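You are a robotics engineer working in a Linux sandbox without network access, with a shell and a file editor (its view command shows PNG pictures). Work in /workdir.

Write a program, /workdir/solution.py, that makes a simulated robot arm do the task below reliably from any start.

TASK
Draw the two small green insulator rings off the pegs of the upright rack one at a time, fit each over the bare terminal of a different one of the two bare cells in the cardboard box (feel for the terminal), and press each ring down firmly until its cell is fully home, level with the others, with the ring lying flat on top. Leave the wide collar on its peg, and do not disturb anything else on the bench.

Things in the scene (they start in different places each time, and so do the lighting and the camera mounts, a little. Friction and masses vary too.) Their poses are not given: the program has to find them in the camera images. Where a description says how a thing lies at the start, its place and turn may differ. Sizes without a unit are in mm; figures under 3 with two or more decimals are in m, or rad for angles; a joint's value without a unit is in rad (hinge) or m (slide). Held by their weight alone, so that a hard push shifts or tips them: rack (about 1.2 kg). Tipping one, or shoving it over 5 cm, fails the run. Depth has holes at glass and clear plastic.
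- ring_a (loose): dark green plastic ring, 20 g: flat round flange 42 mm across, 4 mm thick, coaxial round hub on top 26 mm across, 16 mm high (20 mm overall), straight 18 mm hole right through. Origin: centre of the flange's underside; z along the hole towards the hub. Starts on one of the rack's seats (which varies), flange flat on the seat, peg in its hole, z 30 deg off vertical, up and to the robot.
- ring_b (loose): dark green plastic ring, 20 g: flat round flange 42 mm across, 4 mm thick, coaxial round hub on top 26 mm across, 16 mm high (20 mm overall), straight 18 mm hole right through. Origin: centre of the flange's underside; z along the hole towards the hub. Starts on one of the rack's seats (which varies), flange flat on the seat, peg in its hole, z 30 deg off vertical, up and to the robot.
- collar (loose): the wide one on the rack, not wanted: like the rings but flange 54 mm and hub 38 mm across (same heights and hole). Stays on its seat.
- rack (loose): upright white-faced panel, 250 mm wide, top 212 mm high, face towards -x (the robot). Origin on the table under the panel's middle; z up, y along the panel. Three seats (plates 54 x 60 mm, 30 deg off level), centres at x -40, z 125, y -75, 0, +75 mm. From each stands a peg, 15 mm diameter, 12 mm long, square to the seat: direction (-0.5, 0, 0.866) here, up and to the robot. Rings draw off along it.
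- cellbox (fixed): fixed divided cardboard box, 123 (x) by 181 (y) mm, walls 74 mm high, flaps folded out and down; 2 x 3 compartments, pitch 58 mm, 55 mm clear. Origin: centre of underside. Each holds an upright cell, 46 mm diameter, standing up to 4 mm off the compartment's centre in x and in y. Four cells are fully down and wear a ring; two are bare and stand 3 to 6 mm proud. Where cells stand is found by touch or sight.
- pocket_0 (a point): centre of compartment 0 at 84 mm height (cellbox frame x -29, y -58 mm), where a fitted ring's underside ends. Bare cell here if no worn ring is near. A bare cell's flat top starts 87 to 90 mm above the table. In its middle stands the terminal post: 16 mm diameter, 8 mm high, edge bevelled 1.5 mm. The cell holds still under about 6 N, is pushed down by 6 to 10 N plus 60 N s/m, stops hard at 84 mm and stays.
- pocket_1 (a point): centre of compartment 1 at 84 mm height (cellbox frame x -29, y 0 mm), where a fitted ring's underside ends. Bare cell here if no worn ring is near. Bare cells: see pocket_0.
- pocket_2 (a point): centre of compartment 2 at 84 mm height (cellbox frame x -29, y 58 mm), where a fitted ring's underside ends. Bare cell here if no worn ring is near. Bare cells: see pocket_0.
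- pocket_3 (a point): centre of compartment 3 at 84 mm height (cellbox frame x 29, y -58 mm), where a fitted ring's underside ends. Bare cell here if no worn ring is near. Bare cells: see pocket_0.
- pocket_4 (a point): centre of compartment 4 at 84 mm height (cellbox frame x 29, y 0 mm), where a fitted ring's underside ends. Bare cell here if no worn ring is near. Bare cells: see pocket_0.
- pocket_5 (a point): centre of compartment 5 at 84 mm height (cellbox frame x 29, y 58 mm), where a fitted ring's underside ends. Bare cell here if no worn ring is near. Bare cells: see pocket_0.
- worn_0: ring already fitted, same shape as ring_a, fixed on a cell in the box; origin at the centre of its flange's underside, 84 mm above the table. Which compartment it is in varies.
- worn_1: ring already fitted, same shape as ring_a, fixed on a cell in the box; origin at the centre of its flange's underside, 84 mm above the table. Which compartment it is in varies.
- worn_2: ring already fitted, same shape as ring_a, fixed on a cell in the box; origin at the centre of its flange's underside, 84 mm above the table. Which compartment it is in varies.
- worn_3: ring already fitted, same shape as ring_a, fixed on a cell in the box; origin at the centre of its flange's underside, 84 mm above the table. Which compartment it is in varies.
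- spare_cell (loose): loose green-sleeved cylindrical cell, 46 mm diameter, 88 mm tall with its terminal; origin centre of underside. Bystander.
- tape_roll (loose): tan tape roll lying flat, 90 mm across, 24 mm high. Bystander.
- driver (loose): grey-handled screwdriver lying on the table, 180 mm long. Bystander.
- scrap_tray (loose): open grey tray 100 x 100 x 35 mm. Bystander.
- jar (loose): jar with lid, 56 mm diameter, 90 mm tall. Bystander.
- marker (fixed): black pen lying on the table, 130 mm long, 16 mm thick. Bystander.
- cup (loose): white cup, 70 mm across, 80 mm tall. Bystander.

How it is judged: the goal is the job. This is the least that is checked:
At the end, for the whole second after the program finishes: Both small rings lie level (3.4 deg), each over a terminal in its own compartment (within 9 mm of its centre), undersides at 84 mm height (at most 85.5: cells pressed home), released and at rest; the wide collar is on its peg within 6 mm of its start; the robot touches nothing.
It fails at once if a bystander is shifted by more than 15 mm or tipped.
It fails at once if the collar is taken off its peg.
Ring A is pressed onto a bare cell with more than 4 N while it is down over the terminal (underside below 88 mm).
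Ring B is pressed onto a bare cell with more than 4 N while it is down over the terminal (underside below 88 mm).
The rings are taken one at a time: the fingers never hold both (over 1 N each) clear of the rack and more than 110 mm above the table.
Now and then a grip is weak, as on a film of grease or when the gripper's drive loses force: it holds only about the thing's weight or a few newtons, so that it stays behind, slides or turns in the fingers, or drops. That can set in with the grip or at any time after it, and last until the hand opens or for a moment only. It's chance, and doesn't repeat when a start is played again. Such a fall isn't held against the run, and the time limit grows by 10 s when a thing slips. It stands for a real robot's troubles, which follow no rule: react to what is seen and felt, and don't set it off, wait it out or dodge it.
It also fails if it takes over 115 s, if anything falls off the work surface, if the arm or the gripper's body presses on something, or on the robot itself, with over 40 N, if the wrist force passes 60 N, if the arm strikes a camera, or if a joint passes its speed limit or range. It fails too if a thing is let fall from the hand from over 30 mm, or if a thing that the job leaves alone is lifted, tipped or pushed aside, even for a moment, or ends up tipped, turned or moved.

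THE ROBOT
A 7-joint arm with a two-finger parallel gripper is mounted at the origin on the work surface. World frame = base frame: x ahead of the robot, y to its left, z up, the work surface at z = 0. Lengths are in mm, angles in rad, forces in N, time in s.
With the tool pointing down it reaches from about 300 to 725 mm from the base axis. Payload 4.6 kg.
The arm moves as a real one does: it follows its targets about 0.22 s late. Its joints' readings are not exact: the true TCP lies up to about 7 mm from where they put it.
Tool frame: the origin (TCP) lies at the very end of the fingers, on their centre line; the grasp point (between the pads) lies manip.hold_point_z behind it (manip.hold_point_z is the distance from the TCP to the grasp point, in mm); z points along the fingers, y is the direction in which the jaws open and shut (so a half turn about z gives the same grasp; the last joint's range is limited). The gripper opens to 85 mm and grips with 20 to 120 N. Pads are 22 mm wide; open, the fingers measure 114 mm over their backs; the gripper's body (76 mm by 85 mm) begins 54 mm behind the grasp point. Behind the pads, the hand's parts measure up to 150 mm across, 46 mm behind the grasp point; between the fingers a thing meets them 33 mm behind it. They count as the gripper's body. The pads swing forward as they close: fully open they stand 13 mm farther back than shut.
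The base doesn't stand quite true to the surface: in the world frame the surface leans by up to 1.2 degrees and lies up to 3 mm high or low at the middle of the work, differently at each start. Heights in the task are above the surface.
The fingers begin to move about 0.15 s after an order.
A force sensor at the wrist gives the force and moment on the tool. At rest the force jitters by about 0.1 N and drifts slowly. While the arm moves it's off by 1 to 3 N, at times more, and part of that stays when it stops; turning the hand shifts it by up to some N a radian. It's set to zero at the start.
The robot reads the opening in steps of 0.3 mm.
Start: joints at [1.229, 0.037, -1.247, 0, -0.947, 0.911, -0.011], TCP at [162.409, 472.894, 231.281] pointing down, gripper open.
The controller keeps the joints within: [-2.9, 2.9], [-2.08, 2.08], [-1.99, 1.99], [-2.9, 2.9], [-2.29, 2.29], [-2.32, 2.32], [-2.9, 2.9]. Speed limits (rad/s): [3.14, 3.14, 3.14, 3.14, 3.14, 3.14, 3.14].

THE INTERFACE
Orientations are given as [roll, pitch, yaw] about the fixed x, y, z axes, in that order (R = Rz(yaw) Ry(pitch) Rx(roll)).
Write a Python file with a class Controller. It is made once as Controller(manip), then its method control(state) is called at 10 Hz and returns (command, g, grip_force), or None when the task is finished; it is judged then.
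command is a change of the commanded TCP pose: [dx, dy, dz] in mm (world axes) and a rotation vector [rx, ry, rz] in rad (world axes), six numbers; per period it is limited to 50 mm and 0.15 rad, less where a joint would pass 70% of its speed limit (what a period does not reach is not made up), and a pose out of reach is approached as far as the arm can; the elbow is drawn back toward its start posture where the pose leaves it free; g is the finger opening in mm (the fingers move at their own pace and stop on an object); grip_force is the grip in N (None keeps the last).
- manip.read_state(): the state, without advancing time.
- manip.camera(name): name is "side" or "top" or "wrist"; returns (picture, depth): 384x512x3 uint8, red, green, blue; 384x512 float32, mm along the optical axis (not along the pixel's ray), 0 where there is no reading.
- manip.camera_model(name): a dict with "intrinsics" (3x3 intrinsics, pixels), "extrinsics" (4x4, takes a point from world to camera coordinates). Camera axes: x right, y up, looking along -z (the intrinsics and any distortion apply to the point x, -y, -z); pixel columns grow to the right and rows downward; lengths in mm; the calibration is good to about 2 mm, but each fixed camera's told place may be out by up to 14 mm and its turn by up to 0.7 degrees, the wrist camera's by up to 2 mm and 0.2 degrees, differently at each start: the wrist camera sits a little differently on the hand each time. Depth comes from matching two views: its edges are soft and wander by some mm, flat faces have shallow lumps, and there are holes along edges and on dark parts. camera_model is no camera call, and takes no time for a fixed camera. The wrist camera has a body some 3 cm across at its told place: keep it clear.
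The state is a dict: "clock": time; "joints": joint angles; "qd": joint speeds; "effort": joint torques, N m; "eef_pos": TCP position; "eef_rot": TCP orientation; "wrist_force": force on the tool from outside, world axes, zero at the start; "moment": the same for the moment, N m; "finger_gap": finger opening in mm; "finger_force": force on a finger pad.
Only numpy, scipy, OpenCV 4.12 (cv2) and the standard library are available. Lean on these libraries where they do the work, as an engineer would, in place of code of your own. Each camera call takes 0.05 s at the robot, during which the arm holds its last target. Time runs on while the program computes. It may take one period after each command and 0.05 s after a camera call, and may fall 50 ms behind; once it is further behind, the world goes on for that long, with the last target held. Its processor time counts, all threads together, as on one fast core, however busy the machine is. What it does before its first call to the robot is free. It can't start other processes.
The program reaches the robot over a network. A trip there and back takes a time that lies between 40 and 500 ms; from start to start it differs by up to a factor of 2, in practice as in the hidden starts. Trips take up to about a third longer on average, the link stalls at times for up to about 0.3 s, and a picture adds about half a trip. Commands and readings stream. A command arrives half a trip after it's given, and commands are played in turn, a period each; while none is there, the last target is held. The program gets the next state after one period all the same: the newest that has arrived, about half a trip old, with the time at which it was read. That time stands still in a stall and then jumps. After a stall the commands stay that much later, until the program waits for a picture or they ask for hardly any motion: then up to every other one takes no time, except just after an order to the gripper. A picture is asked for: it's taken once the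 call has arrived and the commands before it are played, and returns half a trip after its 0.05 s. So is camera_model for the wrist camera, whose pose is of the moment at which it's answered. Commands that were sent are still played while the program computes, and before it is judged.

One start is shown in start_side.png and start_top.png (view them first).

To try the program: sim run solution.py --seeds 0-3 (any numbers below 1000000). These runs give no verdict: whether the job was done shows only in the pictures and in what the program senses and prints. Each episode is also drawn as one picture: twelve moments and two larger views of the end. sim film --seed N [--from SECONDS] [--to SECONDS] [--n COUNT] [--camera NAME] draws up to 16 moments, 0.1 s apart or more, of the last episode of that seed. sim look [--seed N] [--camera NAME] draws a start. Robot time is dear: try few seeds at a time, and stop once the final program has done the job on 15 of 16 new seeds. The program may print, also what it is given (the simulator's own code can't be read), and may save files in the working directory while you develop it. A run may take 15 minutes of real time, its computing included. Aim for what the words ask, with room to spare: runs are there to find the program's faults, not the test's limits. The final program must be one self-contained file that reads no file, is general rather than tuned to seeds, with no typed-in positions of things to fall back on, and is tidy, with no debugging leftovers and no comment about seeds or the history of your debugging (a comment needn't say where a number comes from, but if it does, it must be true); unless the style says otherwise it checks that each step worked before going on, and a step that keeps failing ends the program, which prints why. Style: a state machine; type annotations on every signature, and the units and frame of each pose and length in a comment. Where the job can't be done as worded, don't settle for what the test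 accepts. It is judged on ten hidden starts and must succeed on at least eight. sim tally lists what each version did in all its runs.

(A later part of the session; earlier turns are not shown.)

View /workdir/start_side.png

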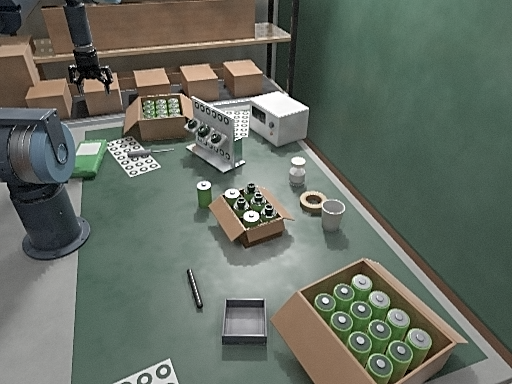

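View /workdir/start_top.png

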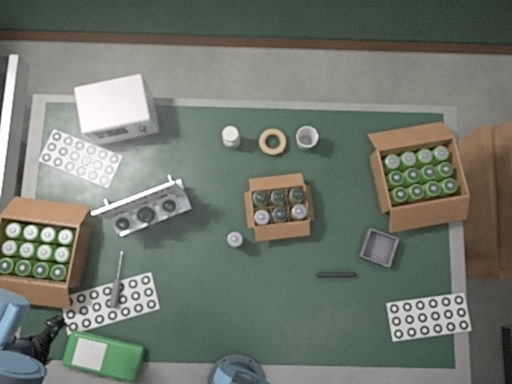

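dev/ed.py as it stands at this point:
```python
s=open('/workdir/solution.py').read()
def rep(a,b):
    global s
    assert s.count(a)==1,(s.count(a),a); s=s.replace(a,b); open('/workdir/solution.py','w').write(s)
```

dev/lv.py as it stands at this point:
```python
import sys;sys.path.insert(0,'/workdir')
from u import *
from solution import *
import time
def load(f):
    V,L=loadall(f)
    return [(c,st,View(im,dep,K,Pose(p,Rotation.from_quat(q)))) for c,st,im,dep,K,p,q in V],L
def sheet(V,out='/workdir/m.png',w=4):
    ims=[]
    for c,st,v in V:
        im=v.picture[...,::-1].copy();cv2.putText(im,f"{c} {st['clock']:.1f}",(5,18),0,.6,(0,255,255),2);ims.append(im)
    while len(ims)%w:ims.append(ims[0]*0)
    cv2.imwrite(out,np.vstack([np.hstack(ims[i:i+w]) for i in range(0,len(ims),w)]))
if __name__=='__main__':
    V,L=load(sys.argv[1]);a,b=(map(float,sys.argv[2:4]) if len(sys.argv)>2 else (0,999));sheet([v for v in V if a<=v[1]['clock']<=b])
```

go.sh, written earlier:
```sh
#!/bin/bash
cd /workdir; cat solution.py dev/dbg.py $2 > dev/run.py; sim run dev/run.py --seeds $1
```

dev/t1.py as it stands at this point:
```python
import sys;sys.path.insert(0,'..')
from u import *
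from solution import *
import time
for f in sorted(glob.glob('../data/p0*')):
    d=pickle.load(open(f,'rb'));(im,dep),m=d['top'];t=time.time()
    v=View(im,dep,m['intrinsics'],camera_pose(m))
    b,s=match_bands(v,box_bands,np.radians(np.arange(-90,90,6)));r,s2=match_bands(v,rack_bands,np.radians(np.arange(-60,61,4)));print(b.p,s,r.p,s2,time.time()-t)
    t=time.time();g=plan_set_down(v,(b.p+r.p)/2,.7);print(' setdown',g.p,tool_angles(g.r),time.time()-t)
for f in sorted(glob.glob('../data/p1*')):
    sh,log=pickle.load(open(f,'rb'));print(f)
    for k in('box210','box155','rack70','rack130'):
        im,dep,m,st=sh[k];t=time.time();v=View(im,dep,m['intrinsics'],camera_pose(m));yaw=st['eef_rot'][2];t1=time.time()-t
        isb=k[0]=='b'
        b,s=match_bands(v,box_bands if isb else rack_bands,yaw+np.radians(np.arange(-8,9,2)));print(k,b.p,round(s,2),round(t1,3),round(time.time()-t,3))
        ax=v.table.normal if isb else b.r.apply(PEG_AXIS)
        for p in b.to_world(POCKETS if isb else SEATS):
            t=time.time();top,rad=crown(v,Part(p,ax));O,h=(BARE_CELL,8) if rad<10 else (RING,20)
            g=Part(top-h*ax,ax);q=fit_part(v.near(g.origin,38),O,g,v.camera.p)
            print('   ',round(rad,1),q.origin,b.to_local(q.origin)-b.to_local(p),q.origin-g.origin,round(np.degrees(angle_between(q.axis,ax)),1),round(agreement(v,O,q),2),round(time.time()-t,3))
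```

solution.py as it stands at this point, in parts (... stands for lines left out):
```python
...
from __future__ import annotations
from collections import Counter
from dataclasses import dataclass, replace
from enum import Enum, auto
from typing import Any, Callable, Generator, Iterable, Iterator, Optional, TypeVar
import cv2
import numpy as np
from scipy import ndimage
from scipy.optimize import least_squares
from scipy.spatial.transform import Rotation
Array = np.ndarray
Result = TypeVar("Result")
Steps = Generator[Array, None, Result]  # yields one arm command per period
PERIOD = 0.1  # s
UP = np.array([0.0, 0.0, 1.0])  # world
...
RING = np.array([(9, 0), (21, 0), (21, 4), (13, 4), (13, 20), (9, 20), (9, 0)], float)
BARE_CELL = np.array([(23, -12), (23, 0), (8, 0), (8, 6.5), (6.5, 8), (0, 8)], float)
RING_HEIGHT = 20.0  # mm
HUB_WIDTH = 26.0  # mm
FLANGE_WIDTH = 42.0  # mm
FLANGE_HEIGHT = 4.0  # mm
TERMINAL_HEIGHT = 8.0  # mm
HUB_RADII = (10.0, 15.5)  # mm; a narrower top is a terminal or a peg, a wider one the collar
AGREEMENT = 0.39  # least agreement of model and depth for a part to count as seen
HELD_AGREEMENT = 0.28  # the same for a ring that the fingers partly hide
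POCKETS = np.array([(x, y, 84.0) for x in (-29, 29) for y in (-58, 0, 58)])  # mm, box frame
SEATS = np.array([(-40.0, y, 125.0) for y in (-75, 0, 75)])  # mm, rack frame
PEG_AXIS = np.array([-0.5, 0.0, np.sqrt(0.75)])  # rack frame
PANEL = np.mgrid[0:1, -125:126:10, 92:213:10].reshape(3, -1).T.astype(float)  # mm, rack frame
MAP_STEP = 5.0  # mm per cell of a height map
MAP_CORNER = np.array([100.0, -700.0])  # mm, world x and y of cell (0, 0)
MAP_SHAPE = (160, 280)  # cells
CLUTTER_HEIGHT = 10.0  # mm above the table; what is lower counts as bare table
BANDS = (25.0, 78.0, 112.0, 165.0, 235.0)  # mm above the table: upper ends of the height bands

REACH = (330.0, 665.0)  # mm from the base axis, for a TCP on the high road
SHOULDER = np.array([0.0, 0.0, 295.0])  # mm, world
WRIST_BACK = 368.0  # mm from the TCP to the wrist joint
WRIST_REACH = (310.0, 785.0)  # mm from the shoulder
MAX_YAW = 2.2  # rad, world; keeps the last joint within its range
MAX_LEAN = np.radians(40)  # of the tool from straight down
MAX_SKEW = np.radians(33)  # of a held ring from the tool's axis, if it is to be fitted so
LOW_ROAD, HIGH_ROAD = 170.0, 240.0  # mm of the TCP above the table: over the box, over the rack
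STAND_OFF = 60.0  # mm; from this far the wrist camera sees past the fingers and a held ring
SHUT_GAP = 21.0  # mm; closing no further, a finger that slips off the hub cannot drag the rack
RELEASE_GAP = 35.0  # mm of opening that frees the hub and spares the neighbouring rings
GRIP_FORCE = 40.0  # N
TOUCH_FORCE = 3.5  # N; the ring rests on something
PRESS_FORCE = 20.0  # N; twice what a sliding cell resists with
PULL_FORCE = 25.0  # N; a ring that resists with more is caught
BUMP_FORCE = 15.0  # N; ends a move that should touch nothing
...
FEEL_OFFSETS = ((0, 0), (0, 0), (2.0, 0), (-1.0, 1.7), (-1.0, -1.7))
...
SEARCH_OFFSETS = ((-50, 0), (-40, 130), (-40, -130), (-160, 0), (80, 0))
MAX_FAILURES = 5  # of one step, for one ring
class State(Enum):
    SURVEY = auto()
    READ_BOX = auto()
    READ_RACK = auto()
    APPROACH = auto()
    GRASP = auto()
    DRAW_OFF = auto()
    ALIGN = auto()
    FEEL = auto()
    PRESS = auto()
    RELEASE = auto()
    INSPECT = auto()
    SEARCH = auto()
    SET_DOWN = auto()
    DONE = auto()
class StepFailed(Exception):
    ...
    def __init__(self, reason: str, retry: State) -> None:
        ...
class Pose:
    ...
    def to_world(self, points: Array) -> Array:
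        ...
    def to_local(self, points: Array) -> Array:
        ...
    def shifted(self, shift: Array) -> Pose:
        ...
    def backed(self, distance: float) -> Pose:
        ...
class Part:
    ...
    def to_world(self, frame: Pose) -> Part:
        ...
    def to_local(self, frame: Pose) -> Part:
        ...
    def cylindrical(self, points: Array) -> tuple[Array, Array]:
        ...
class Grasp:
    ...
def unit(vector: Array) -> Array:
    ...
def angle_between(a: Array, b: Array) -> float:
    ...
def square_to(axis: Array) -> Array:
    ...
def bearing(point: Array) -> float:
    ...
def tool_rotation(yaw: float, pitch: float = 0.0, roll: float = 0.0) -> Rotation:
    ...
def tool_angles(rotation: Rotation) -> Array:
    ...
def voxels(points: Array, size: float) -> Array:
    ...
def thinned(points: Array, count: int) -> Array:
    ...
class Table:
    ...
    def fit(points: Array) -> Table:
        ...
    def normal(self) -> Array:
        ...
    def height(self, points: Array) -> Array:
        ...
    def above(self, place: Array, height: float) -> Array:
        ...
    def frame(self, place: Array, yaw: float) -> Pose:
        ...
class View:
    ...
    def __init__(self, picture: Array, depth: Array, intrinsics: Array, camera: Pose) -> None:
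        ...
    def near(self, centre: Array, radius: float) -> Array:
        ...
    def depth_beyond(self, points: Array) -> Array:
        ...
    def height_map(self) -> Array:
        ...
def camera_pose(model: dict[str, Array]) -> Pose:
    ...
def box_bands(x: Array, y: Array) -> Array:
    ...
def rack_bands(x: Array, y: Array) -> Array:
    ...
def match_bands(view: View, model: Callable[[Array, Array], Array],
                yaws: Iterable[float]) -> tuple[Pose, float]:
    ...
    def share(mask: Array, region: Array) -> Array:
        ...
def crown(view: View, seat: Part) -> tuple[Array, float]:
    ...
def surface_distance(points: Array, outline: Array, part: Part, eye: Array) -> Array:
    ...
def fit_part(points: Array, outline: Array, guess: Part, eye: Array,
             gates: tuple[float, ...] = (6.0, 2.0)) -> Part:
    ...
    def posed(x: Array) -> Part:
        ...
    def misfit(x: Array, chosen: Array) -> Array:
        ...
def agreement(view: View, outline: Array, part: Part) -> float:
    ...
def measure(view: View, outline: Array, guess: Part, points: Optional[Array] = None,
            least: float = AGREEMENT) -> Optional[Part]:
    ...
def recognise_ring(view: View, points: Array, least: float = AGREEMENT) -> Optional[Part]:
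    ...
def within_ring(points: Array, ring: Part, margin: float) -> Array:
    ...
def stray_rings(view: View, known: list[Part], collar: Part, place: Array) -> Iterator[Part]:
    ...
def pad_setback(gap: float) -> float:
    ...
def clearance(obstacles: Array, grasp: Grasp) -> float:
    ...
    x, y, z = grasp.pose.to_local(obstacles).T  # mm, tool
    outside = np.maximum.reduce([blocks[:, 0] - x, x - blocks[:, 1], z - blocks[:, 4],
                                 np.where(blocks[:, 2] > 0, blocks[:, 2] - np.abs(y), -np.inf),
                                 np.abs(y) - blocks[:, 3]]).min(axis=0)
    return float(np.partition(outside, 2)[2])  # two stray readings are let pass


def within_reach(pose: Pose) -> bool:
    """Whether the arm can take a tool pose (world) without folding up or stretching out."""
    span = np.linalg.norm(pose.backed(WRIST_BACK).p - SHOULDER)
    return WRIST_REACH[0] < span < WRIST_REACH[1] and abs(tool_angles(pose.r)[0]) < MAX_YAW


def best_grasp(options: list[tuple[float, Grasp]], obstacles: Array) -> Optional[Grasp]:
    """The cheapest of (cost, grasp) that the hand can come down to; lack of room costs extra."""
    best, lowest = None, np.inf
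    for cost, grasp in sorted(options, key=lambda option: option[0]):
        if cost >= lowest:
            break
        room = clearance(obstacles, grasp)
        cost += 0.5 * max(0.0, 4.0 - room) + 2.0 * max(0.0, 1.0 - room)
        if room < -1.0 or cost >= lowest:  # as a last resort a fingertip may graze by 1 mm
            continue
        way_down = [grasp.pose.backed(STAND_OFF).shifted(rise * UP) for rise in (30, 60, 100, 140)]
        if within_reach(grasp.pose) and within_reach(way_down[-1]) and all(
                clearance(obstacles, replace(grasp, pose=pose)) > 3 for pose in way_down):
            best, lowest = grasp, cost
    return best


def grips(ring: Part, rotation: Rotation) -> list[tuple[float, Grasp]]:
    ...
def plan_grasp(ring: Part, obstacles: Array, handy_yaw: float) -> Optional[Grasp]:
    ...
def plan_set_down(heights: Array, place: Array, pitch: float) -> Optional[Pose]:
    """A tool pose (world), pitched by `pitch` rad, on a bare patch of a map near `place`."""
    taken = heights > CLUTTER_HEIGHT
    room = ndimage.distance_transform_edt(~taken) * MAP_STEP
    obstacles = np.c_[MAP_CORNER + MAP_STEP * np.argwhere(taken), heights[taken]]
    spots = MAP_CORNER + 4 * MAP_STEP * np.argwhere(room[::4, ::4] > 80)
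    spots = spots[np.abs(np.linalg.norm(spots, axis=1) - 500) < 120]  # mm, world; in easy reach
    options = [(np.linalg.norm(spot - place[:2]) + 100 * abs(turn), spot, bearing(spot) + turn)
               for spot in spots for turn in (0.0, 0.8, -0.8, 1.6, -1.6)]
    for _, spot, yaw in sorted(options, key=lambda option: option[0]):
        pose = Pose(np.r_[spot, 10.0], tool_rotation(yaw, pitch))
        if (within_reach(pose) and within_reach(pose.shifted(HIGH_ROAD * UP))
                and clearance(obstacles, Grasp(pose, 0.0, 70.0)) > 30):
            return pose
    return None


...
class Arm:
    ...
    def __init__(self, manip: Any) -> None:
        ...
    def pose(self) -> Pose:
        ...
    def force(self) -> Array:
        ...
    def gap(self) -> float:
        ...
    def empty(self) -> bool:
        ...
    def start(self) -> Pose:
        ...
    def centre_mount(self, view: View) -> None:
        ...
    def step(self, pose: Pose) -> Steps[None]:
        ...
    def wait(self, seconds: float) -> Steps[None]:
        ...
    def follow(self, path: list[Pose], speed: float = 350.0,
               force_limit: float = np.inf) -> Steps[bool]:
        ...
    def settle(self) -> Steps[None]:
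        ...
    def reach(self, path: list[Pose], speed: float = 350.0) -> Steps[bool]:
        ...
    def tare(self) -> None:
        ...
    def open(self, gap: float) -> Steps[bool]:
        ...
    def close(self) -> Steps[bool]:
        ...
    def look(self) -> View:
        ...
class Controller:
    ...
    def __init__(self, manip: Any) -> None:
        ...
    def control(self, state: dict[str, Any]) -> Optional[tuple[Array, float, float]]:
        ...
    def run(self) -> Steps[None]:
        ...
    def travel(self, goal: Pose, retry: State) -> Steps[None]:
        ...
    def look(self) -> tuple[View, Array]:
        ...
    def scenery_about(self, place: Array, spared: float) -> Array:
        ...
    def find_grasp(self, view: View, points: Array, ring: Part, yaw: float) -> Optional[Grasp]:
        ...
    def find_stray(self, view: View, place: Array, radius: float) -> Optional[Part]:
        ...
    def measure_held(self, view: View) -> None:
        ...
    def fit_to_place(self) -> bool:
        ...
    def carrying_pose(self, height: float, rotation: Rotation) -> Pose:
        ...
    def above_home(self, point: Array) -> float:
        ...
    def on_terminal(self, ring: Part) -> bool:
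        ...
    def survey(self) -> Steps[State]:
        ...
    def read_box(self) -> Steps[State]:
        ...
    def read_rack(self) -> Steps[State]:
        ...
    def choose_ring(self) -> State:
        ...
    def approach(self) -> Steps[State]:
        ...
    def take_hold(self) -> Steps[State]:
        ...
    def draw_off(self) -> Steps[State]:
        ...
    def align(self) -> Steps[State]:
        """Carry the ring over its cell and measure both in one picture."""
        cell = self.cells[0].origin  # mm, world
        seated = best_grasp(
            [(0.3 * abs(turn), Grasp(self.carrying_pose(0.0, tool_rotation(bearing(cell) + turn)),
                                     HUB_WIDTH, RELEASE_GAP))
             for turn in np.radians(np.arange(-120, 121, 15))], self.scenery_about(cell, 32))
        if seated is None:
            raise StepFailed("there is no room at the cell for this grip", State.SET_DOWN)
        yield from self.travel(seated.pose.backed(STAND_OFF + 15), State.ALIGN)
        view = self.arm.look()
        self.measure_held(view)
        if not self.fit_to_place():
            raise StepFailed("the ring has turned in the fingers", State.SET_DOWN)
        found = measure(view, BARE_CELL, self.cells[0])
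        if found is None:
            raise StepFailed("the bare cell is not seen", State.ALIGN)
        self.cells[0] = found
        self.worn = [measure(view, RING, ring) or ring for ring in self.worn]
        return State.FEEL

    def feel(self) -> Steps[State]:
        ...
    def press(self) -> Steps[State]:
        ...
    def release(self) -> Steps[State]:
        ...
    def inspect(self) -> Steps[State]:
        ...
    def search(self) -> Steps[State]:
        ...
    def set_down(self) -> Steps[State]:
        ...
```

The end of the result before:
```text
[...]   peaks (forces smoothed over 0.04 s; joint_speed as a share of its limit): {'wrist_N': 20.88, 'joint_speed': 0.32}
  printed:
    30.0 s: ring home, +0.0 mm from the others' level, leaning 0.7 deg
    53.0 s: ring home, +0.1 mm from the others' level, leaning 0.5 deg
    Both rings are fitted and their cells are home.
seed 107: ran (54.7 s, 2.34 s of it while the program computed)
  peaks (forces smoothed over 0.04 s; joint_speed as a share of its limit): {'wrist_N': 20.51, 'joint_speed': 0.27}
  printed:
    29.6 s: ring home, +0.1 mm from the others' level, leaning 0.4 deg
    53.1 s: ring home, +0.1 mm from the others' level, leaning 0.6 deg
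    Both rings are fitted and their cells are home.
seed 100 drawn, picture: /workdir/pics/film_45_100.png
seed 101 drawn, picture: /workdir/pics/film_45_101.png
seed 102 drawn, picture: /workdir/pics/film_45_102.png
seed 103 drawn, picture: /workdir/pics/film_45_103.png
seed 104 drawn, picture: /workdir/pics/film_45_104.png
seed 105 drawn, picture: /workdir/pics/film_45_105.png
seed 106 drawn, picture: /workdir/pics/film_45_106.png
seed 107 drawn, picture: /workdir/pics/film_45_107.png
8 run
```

```bash
cd /workdir; sim run solution.py --seeds 108-115
```

```text
seed 108: ran (58.55 s, 2.35 s of it while the program computed)
  peaks (forces smoothed over 0.04 s; joint_speed as a share of its limit): {'wrist_N': 22.56, 'joint_speed': 0.4}
  printed:
    32.0 s: ring home, +0.1 mm from the others' level, leaning 0.5 deg
    57.0 s: ring home, +0.1 mm from the others' level, leaning 0.4 deg
    Both rings are fitted and their cells are home.
seed 109: ran (88.0 s, 3.85 s of it while the program computed)
  peaks (forces smoothed over 0.04 s; joint_speed as a share of its limit): {'wrist_N': 22.71, 'joint_speed': 0.36}
  printed:
    16.6 s, ALIGN: there is no room at the cell for this grip
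    33.5 s, ALIGN: there is no room at the cell for this grip
    49.9 s, ALIGN: there is no room at the cell for this grip
    52.5 s, SET_DOWN: the ring slipped out of the fingers
    62.5 s, GRASP: the grip is weak
    70.4 s, ALIGN: there is no room at the cell for this grip
    86.6 s, ALIGN: there is no room at the cell for this grip
    Stopped: ALIGN failed 5 times.
seed 110: ran (62.26 s, 2.56 s of it while the program computed)
  peaks (forces smoothed over 0.04 s; joint_speed as a share of its limit): {'wrist_N': 21.12, 'joint_speed': 0.33}
  printed:
    30.7 s: ring home, +0.1 mm from the others' level, leaning 0.3 deg
    38.3 s, GRASP: the grip is weak
    60.7 s: ring home, +0.1 mm from the others' level, leaning 0.1 deg
    Both rings are fitted and their cells are home.
seed 111: ran (60.85 s, 2.33 s of it while the program computed)
  peaks (forces smoothed over 0.04 s; joint_speed as a share of its limit): {'wrist_N': 26.73, 'joint_speed': 0.37}
  printed:
    33.5 s: ring home, -0.0 mm from the others' level, leaning 0.6 deg
    59.3 s: ring home, -0.1 mm from the others' level, leaning 0.5 deg
    Both rings are fitted and their cells are home.
seed 112: ran (56.81 s, 2.33 s of it while the program computed)
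  peaks (forces smoothed over 0.04 s; joint_speed as a share of its limit): {'wrist_N': 22.1, 'joint_speed': 0.34}
  printed:
    30.4 s: ring home, +0.1 mm from the others' level, leaning 0.3 deg
    55.2 s: ring home, +0.1 mm from the others' level, leaning 0.3 deg
    Both rings are fitted and their cells are home.
seed 113: ran (62.72 s, 2.33 s of it while the program computed)
  peaks (forces smoothed over 0.04 s; joint_speed as a share of its limit): {'wrist_N': 29.87, 'joint_speed': 0.34}
  printed:
    34.0 s: ring home, -0.0 mm from the others' level, leaning 0.4 deg
    61.1 s: ring home, +0.2 mm from the others' level, leaning 0.4 deg
    Both rings are fitted and their cells are home.
seed 114: ran (58.8 s, 2.26 s of it while the program computed)
  peaks (forces smoothed over 0.04 s; joint_speed as a share of its limit): {'wrist_N': 22.16, 'joint_speed': 0.35}
  printed:
    32.4 s: ring home, +0.0 mm from the others' level, leaning 0.3 deg
    57.2 s: ring home, +0.1 mm from the others' level, leaning 0.4 deg
    Both rings are fitted and their cells are home.
seed 115: ran (55.8 s, 2.27 s of it while the program computed)
  peaks (forces smoothed over 0.04 s; joint_speed as a share of its limit): {'wrist_N': 21.46, 'joint_speed': 0.31}
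  printed:
    29.9 s: ring home, +0.0 mm from the others' level, leaning 0.4 deg
    54.2 s: ring home, +0.2 mm from the others' level, leaning 0.6 deg
    Both rings are fitted and their cells are home.
seed 108 drawn, picture: /workdir/pics/film_53_108.png
seed 109 drawn, picture: /workdir/pics/film_53_109.png
seed 110 drawn, picture: /workdir/pics/film_53_110.png
seed 111 drawn, picture: /workdir/pics/film_53_111.png
seed 112 drawn, picture: /workdir/pics/film_53_112.png
seed 113 drawn, picture: /workdir/pics/film_53_113.png
seed 114 drawn, picture: /workdir/pics/film_53_114.png
seed 115 drawn, picture: /workdir/pics/film_53_115.png
8 run
```

View /workdir/pics/film_53_109.png

```bash
cd /workdir; cat > dev/inj_why.py <<'E'
_B2=Controller
class Controller(_B2):
    def align(s):
        cell=s.cells[0].origin;O=s.scenery_about(cell,32);print(cell,np.linalg.norm(cell[:2]),s.rack.p)
        for t in range(-120,121,15):
            g=Grasp(s.carrying_pose(0.,tool_rotation(bearing(cell)+np.radians(t))),26.,35.)
            top=g.pose.backed(60).shifted(140*UP)
            print(t,round(clearance(O,g),1),[round(np.linalg.norm(p.backed(368).p-SHOULDER)) for p in(g.pose,top)])
        return State.DONE
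        yield
E
dev/go.sh 109 dev/inj_why.py
```

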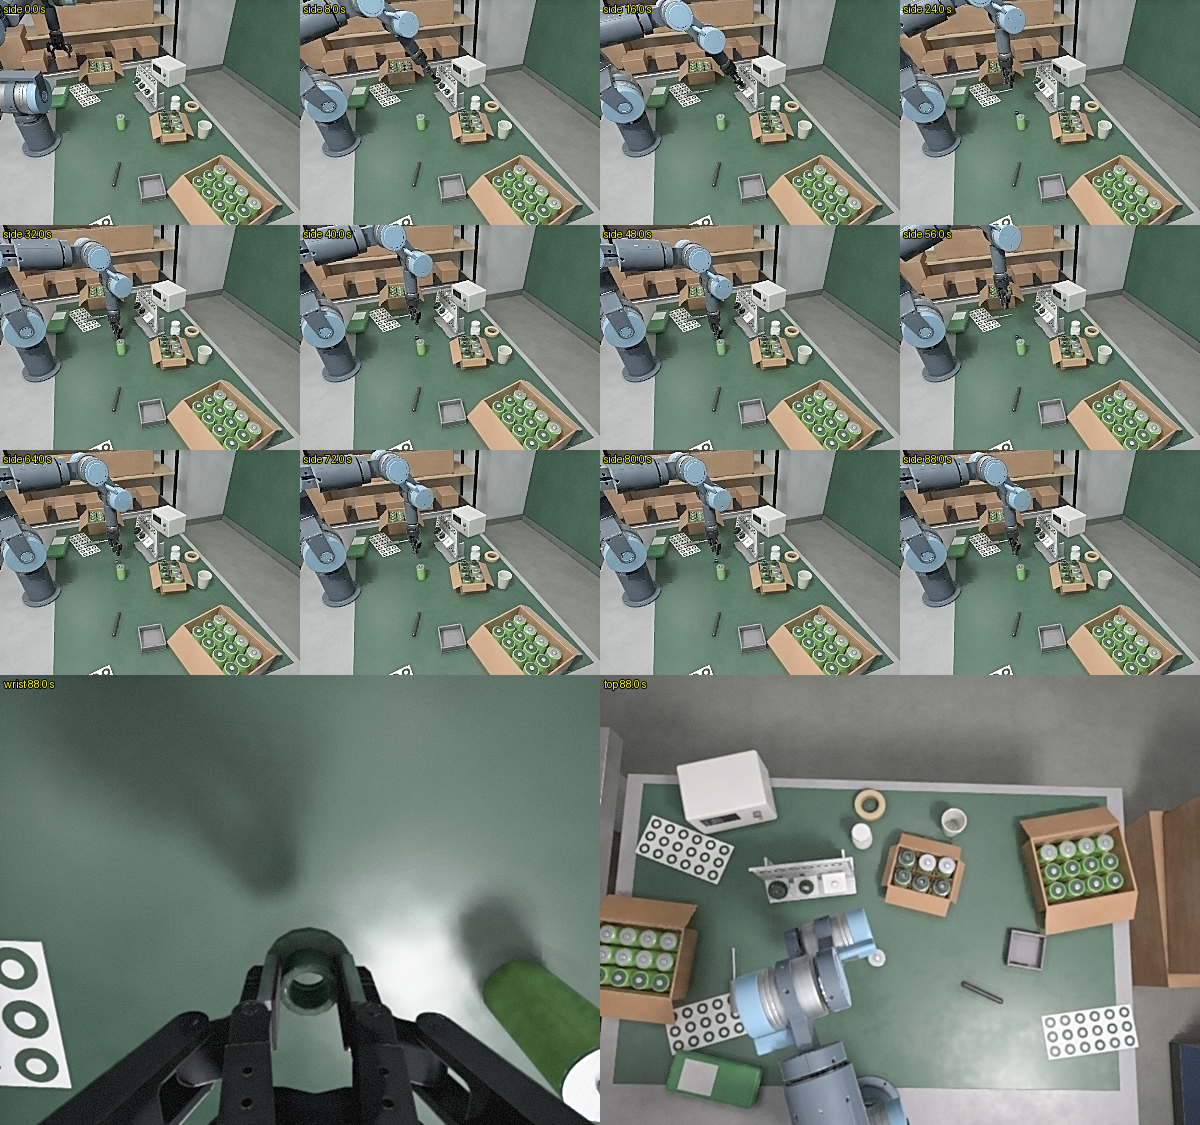

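```text
seed 109: ran (18.04 s, 1.54 s of it while the program computed)
  peaks (forces smoothed over 0.04 s; joint_speed as a share of its limit): {'wrist_N': 5.0, 'joint_speed': 0.36}
  printed:
        0.2 survey 
    /workdir/data/r_15623_650_-160.pk
        5.2 read_box [ 655.   -140.      9.27] proud [6.2, 3.8] mount [  85.08   -4.17 -141.97]
        8.3 read_rack [645.   185.     6.44]
       10.3 approach ring [611.4  107.02 129.96] [-0.53 -0.05  0.85] w 26.0/40.0 ang [  5.34 -31.96   0.  ] q [ 0.19 -0.34 -1.8  -0.03 -0.85  0.3   0.05] moved [-0.38 -1.12 -0.51]
       14.1 take_hold held [-0.3   0.15  5.9 ] [0.05 0.01] gap 24.6 ff 39 F [-2.15 -0.29  3.46]
       16.6 draw_off held [-1.16 -0.04  5.82] [ 0.82 -0.24] gap 24.6 ff 39
    [ 676.76 -202.47  100.58] 706.4008817931344 [645.   185.     6.44]
    -120 12.6 [720, 792]
    -105 13.4 [719, 791]
    -90 14.5 [718, 790]
    -75 14.4 [716, 789]
    -60 12.9 [716, 788]
    -45 13.8 [715, 787]
    -30 10.7 [715, 787]
    -15 9.7 [715, 787]
    0 10.6 [715, 787]
    15 9.9 [716, 788]
    30 10.0 [716, 788]
    45 11.3 [717, 790]
    60 12.4 [718, 791]
    75 13.5 [720, 792]
    90 14.6 [721, 793]
    105 14.5 [722, 794]
    120 12.3 [722, 795]
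       16.6 align held [-1.16 -0.04  5.82] [ 0.82 -0.24] gap 24.6 ff 39
    Both rings are fitted and their cells are home.
seed 109 drawn, picture: /workdir/pics/film_54_109.png
1 run
```

```bash
cd /workdir/dev; python3 - <<'E'
import ed
from ed import rep
def between(a,b,new):
    s=ed.s;i=s.index(a);j=s.index(b,i);rep(s[i:j],new)
rep("WRIST_REACH = (310.0, 785.0)  # mm from the shoulder","WRIST_REACH = (310.0, 795.0)  # mm from the shoulder\nFULL_STRETCH = 810.0  # mm from the shoulder to the wrist; good enough for passing through")
between('def within_reach','def best_grasp','''def within_reach(pose: Pose) -> bool:
    """Whether the arm can take a tool pose (world), and come to it from the high road."""
    post = pose.backed(STAND_OFF)
    on_road = post.shifted(UP * max(0.0, HIGH_ROAD - post.p[2]))
    span, road_span = (np.linalg.norm(at.backed(WRIST_BACK).p - SHOULDER) for at in (pose, on_road))
    return (WRIST_REACH[0] < span < WRIST_REACH[1] and road_span < FULL_STRETCH
            and abs(tool_angles(pose.r)[0]) < MAX_YAW)


''')
rep("if within_reach(grasp.pose) and within_reach(way_down[-1]) and all(","if within_reach(grasp.pose) and all(")
rep('''        if (within_reach(pose) and within_reach(pose.shifted(HIGH_ROAD * UP))
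                and clearance(obstacles, Grasp(pose, 0.0, 70.0)) > 30):''','''        if within_reach(pose) and clearance(obstacles, Grasp(pose, 0.0, 70.0)) > 30:''')
rep('''            raise StepFailed("there is no room at the cell for this grip", State.SET_DOWN)
''','''            askew = angle_between(self.held.axis, -UP) > 0.1  # a straighter grip may do
            raise StepFailed("the hand has no room or no reach at the cell",
                             State.SET_DOWN if askew else State.ALIGN)
''')
E
python3 - <<'E'
from lv import *
print([(r,within_reach(Pose(np.array([r,0,100.]),tool_rotation(0)))) for r in (380,706,725,740,750)])
print([(r,within_reach(Pose(np.array([r,0,130.]),tool_rotation(0,-.56)))) for r in (450,470,489,750)])
d=pickle.load(open(sorted(glob.glob('../data/p0*'))[2],'rb'));(im,dep),m=d['top'];v=View(im,dep,m['intrinsics'],camera_pose(m));h=ndimage.median_filter(v.height_map(),3);h=np.where(h<235,h,0)
for p in(.7,0,-.7):g=plan_set_down(h,np.array([520,0,0.]),p);print(g.p,tool_angles(g.r))
E
cd ..; awk 'length>100{print "long " FNR}' solution.py; sim run solution.py --seeds 109
```

```text
[(380, np.True_), (706, np.True_), (725, np.True_), (740, np.True_), (750, np.False_)]
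[(450, np.False_), (470, np.True_), (489, np.True_), (750, np.True_)]
[ 200. -340.   10.] [-1.039  0.7   -0.   ]
[520.  20.  10.] [ 0.038  0.    -0.   ]
[600.  20.  10.] [ 0.033 -0.7   -0.   ]
seed 109: ran (56.84 s, 2.39 s of it while the program computed)
  peaks (forces smoothed over 0.04 s; joint_speed as a share of its limit): {'wrist_N': 22.56, 'joint_speed': 0.45}
  printed:
    31.4 s: ring home, +0.1 mm from the others' level, leaning 0.7 deg
    55.3 s: ring home, +0.1 mm from the others' level, leaning 0.4 deg
    Both rings are fitted and their cells are home.
seed 109 drawn, picture: /workdir/pics/film_55_109.png
1 run
```

```bash
cd /workdir; sim run solution.py --seeds 200-215 | grep -v "drawn" | sed 's/  peaks (forces.*limit): / /'; sim tally | tail -8; ls pics | grep -E "_2[01][0-9]\.png" | tr '\n' ' '
```

```text
seed 200: ran (59.0 s, 2.35 s of it while the program computed)
 {'wrist_N': 22.11, 'joint_speed': 0.37}
  printed:
    31.6 s: ring home, +0.0 mm from the others' level, leaning 0.4 deg
    57.4 s: ring home, -0.5 mm from the others' level, leaning 0.7 deg
    Both rings are fitted and their cells are home.
seed 201: ran (55.39 s, 2.35 s of it while the program computed)
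 {'wrist_N': 23.15, 'joint_speed': 0.31}
  printed:
    30.0 s: ring home, +0.2 mm from the others' level, leaning 0.2 deg
    53.8 s: ring home, +0.1 mm from the others' level, leaning 0.4 deg
    Both rings are fitted and their cells are home.
seed 202: ran (60.38 s, 2.31 s of it while the program computed)
 {'wrist_N': 21.16, 'joint_speed': 0.29}
  printed:
    33.1 s: ring home, +0.1 mm from the others' level, leaning 0.5 deg
    58.7 s: ring home, +0.1 mm from the others' level, leaning 0.8 deg
    Both rings are fitted and their cells are home.
seed 203: ran (59.8 s, 2.31 s of it while the program computed)
 {'wrist_N': 31.01, 'joint_speed': 0.34}
  printed:
    33.1 s: ring home, +0.1 mm from the others' level, leaning 0.4 deg
    58.2 s: ring home, -0.1 mm from the others' level, leaning 0.5 deg
    Both rings are fitted and their cells are home.
seed 204: ran (62.84 s, 2.36 s of it while the program computed)
 {'wrist_N': 27.84, 'joint_speed': 0.36}
  printed:
    34.5 s: ring home, +0.0 mm from the others' level, leaning 0.8 deg
    61.2 s: ring home, +0.0 mm from the others' level, leaning 0.6 deg
    Both rings are fitted and their cells are home.
seed 205: ran (57.8 s, 2.41 s of it while the program computed)
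 {'wrist_N': 21.38, 'joint_speed': 0.29}
  printed:
    31.4 s: ring home, +0.1 mm from the others' level, leaning 0.3 deg
    56.2 s: ring home, +0.1 mm from the others' level, leaning 0.4 deg
    Both rings are fitted and their cells are home.
seed 206: ran (61.97 s, 2.33 s of it while the program computed)
 {'wrist_N': 25.52, 'joint_speed': 0.38}
  printed:
    33.9 s: ring home, +0.2 mm from the others' level, leaning 0.4 deg
    60.4 s: ring home, +0.1 mm from the others' level, leaning 0.8 deg
    Both rings are fitted and their cells are home.
seed 207: ran (58.13 s, 2.24 s of it while the program computed)
 {'wrist_N': 20.49, 'joint_speed': 0.29}
  printed:
    32.1 s: ring home, -0.1 mm from the others' level, leaning 0.2 deg
    56.6 s: ring home, +0.2 mm from the others' level, leaning 0.5 deg
    Both rings are fitted and their cells are home.
seed 208: ran (55.33 s, 2.27 s of it while the program computed)
 {'wrist_N': 22.86, 'joint_speed': 0.36}
  printed:
    30.2 s: ring home, +0.1 mm from the others' level, leaning 0.4 deg
    53.8 s: ring home, +0.1 mm from the others' level, leaning 0.2 deg
    Both rings are fitted and their cells are home.
seed 209: ran (58.55 s, 2.34 s of it while the program computed)
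 {'wrist_N': 25.15, 'joint_speed': 0.33}
  printed:
    31.9 s: ring home, +0.2 mm from the others' level, leaning 0.6 deg
    56.9 s: ring home, +0.3 mm from the others' level, leaning 0.4 deg
    Both rings are fitted and their cells are home.
seed 210: ran (56.48 s, 2.34 s of it while the program computed)
 {'wrist_N': 25.71, 'joint_speed': 0.34}
  printed:
    31.1 s: ring home, +0.3 mm from the others' level, leaning 0.5 deg
    54.9 s: ring home, +0.1 mm from the others' level, leaning 0.2 deg
    Both rings are fitted and their cells are home.
seed 211: ran (75.13 s, 2.79 s of it while the program computed)
 {'wrist_N': 20.45, 'joint_speed': 0.3}
  printed:
    30.8 s: ring home, +0.1 mm from the others' level, leaning 0.4 deg
    38.7 s, GRASP: the grip is weak
    44.7 s, GRASP: the grip is weak
    50.6 s, GRASP: the grip is weak
    73.6 s: ring home, +0.2 mm from the others' level, leaning 0.5 deg
    Both rings are fitted and their cells are home.
seed 212: ran (64.28 s, 2.38 s of it while the program computed)
 {'wrist_N': 25.81, 'joint_speed': 0.38}
  printed:
    35.4 s: ring home, -0.0 mm from the others' level, leaning 0.5 deg
    62.7 s: ring home, -0.0 mm from the others' level, leaning 0.5 deg
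    Both rings are fitted and their cells are home.
seed 213: ran (60.08 s, 2.38 s of it while the program computed)
 {'wrist_N': 26.46, 'joint_speed': 0.33}
  printed:
    33.2 s: ring home, +0.2 mm from the others' level, leaning 0.5 deg
    58.5 s: ring home, -0.2 mm from the others' level, leaning 0.4 deg
    Both rings are fitted and their cells are home.
seed 214: ran (68.49 s, 2.55 s of it while the program computed)
 {'wrist_N': 24.75, 'joint_speed': 0.3}
  printed:
    34.0 s: ring home, +0.2 mm from the others' level, leaning 0.5 deg
    42.6 s, GRASP: the grip is weak
    66.8 s: ring home, +0.0 mm from the others' level, leaning 0.5 deg
    Both rings are fitted and their cells are home.
seed 215: ran (59.36 s, 2.27 s of it while the program computed)
 {'wrist_N': 24.42, 'joint_speed': 0.32}
  printed:
    31.5 s: ring home, +0.0 mm from the others' level, leaning 0.2 deg
    57.8 s: ring home, +0.1 mm from the others' level, leaning 0.2 deg
    Both rings are fitted and their cells are home.
16 run
version 10, dev/run.py: 1 runs, on seeds 9; peak wrist force 33 N, highest fall 108 mm, largest shift of a thing to be left alone 0 mm
version 11, dev/run.py: 2 runs, on seeds 14-15; peak wrist force 24 N, highest fall 0 mm, largest shift of a thing to be left alone 10 mm
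version 12, dev/run.py: 4 runs, on seeds 20-23; peak wrist force 23 N, highest fall 0 mm, largest shift of a thing to be left alone 1 mm
version 13, dev/run.py: 1 runs, on seeds 9; peak wrist force 21 N, highest fall 108 mm, largest shift of a thing to be left alone 0 mm
version 14, dev/run.py: 2 runs, on seeds 24-25; peak wrist force 30 N, highest fall 37 mm, largest shift of a thing to be left alone 1 mm
version 15, solution.py: 16 runs, on seeds 100-115; peak wrist force 30 N, highest fall 35 mm, largest shift of a thing to be left alone 2 mm
version 16, dev/run.py: 1 runs, on seeds 109; peak wrist force 5 N, highest fall 0 mm, largest shift of a thing to be left alone 0 mm
version 17, solution.py as it stands: 17 runs, on seeds 109,200-215; peak wrist force 31 N, highest fall 0 mm, largest shift of a thing to be left alone 2 mm
film_71_200.png film_71_201.png film_71_202.png film_71_203.png film_71_204.png film_71_205.png film_71_206.png film_71_207.png film_71_208.png film_71_209.png film_71_210.png film_71_211.png film_71_212.png film_71_213.png film_71_214.png film_71_215.png
```

```bash
cd /workdir; python3 -c "
import cv2,numpy as np
T=[]
for s in range(200,216):
    im=cv2.imread(f'pics/film_71_{s}.png');a=im[675:1035,120:480];b=cv2.resize(im[800:980,710:890],(360,360),interpolation=cv2.INTER_CUBIC)
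    t=cv2.resize(np.hstack([a,b]),(500,250),interpolation=cv2.INTER_AREA);cv2.putText(t,str(s),(5,20),0,.7,(0,255,255),2);T.append(t)
cv2.imwrite('m.png',np.vstack([np.hstack(T[i:i+4]) for i in range(0,16,4)]))"
python3 - <<'E'
import ast
t=ast.parse(open('/workdir/solution.py').read())
for n in ast.walk(t):
    if isinstance(n,ast.FunctionDef) and (n.returns is None or any(a.annotation is None and a.arg!='self' for a in n.args.args)): print('unannotated',n.name)
src=open('/workdir/solution.py').read()
import re
for n in re.findall(r'^([A-Z_]+) =',src,re.M):
    if len(re.findall(r'\b'+n+r'\b',src))<2: print('unused',n)
E
grep -n -i -E "seed|open\(['\"]|pickle|debug" solution.py; wc -l solution.py; sim tally | head -12
```

View /workdir/m.png

```text
1085 solution.py
versions 1-5: 20 runs
version 6, dev/run.py: 2 runs, on seeds 9-10; peak wrist force 27 N, highest fall 107 mm, largest shift of a thing to be left alone 1 mm
version 7, dev/run.py: 2 runs, on seeds 12-13; peak wrist force 6 N, highest fall 0 mm, largest shift of a thing to be left alone 4 mm
version 8, dev/run.py: 1 runs, on seeds 9; peak wrist force 61 N, highest fall 182 mm, largest shift of a thing to be left alone 0 mm
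version 9, dev/run.py: 2 runs, on seeds 12-13; peak wrist force 25 N, highest fall 173 mm, largest shift of a thing to be left alone 1 mm
version 10, dev/run.py: 1 runs, on seeds 9; peak wrist force 33 N, highest fall 108 mm, largest shift of a thing to be left alone 0 mm
version 11, dev/run.py: 2 runs, on seeds 14-15; peak wrist force 24 N, highest fall 0 mm, largest shift of a thing to be left alone 10 mm
version 12, dev/run.py: 4 runs, on seeds 20-23; peak wrist force 23 N, highest fall 0 mm, largest shift of a thing to be left alone 1 mm
version 13, dev/run.py: 1 runs, on seeds 9; peak wrist force 21 N, highest fall 108 mm, largest shift of a thing to be left alone 0 mm
version 14, dev/run.py: 2 runs, on seeds 24-25; peak wrist force 30 N, highest fall 37 mm, largest shift of a thing to be left alone 1 mm
version 15, solution.py: 16 runs, on seeds 100-115; peak wrist force 30 N, highest fall 35 mm, largest shift of a thing to be left alone 2 mm
version 16, dev/run.py: 1 runs, on seeds 109; peak wrist force 5 N, highest fall 0 mm, largest shift of a thing to be left alone 0 mm
```

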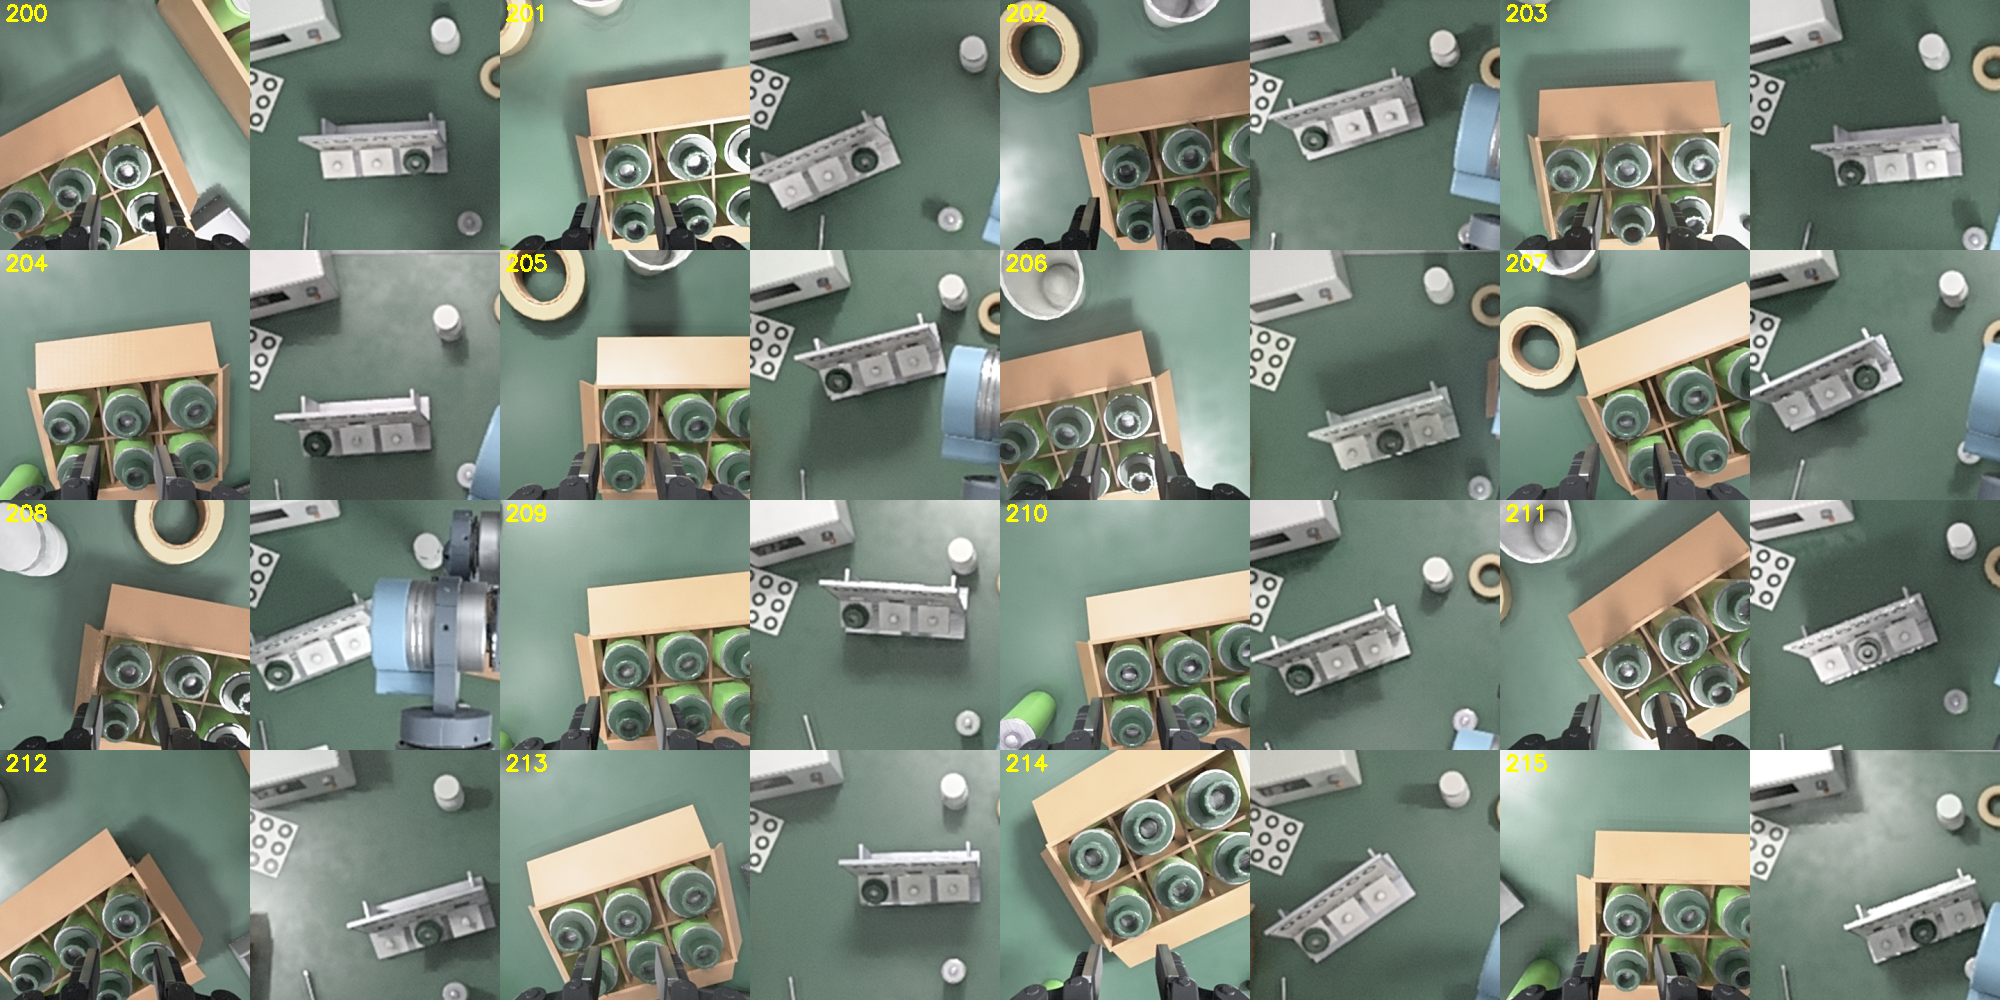

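```bash
cd /workdir; rm -rf data m.png __pycache__ dev/__pycache__ dev/pics; ls; sim tally | tail -1
```

```text
dev
pics
solution.py
start_side.png
start_top.png
version 17, solution.py as it stands: 17 runs, on seeds 109,200-215; peak wrist force 31 N, highest fall 0 mm, largest shift of a thing to be left alone 2 mm
```

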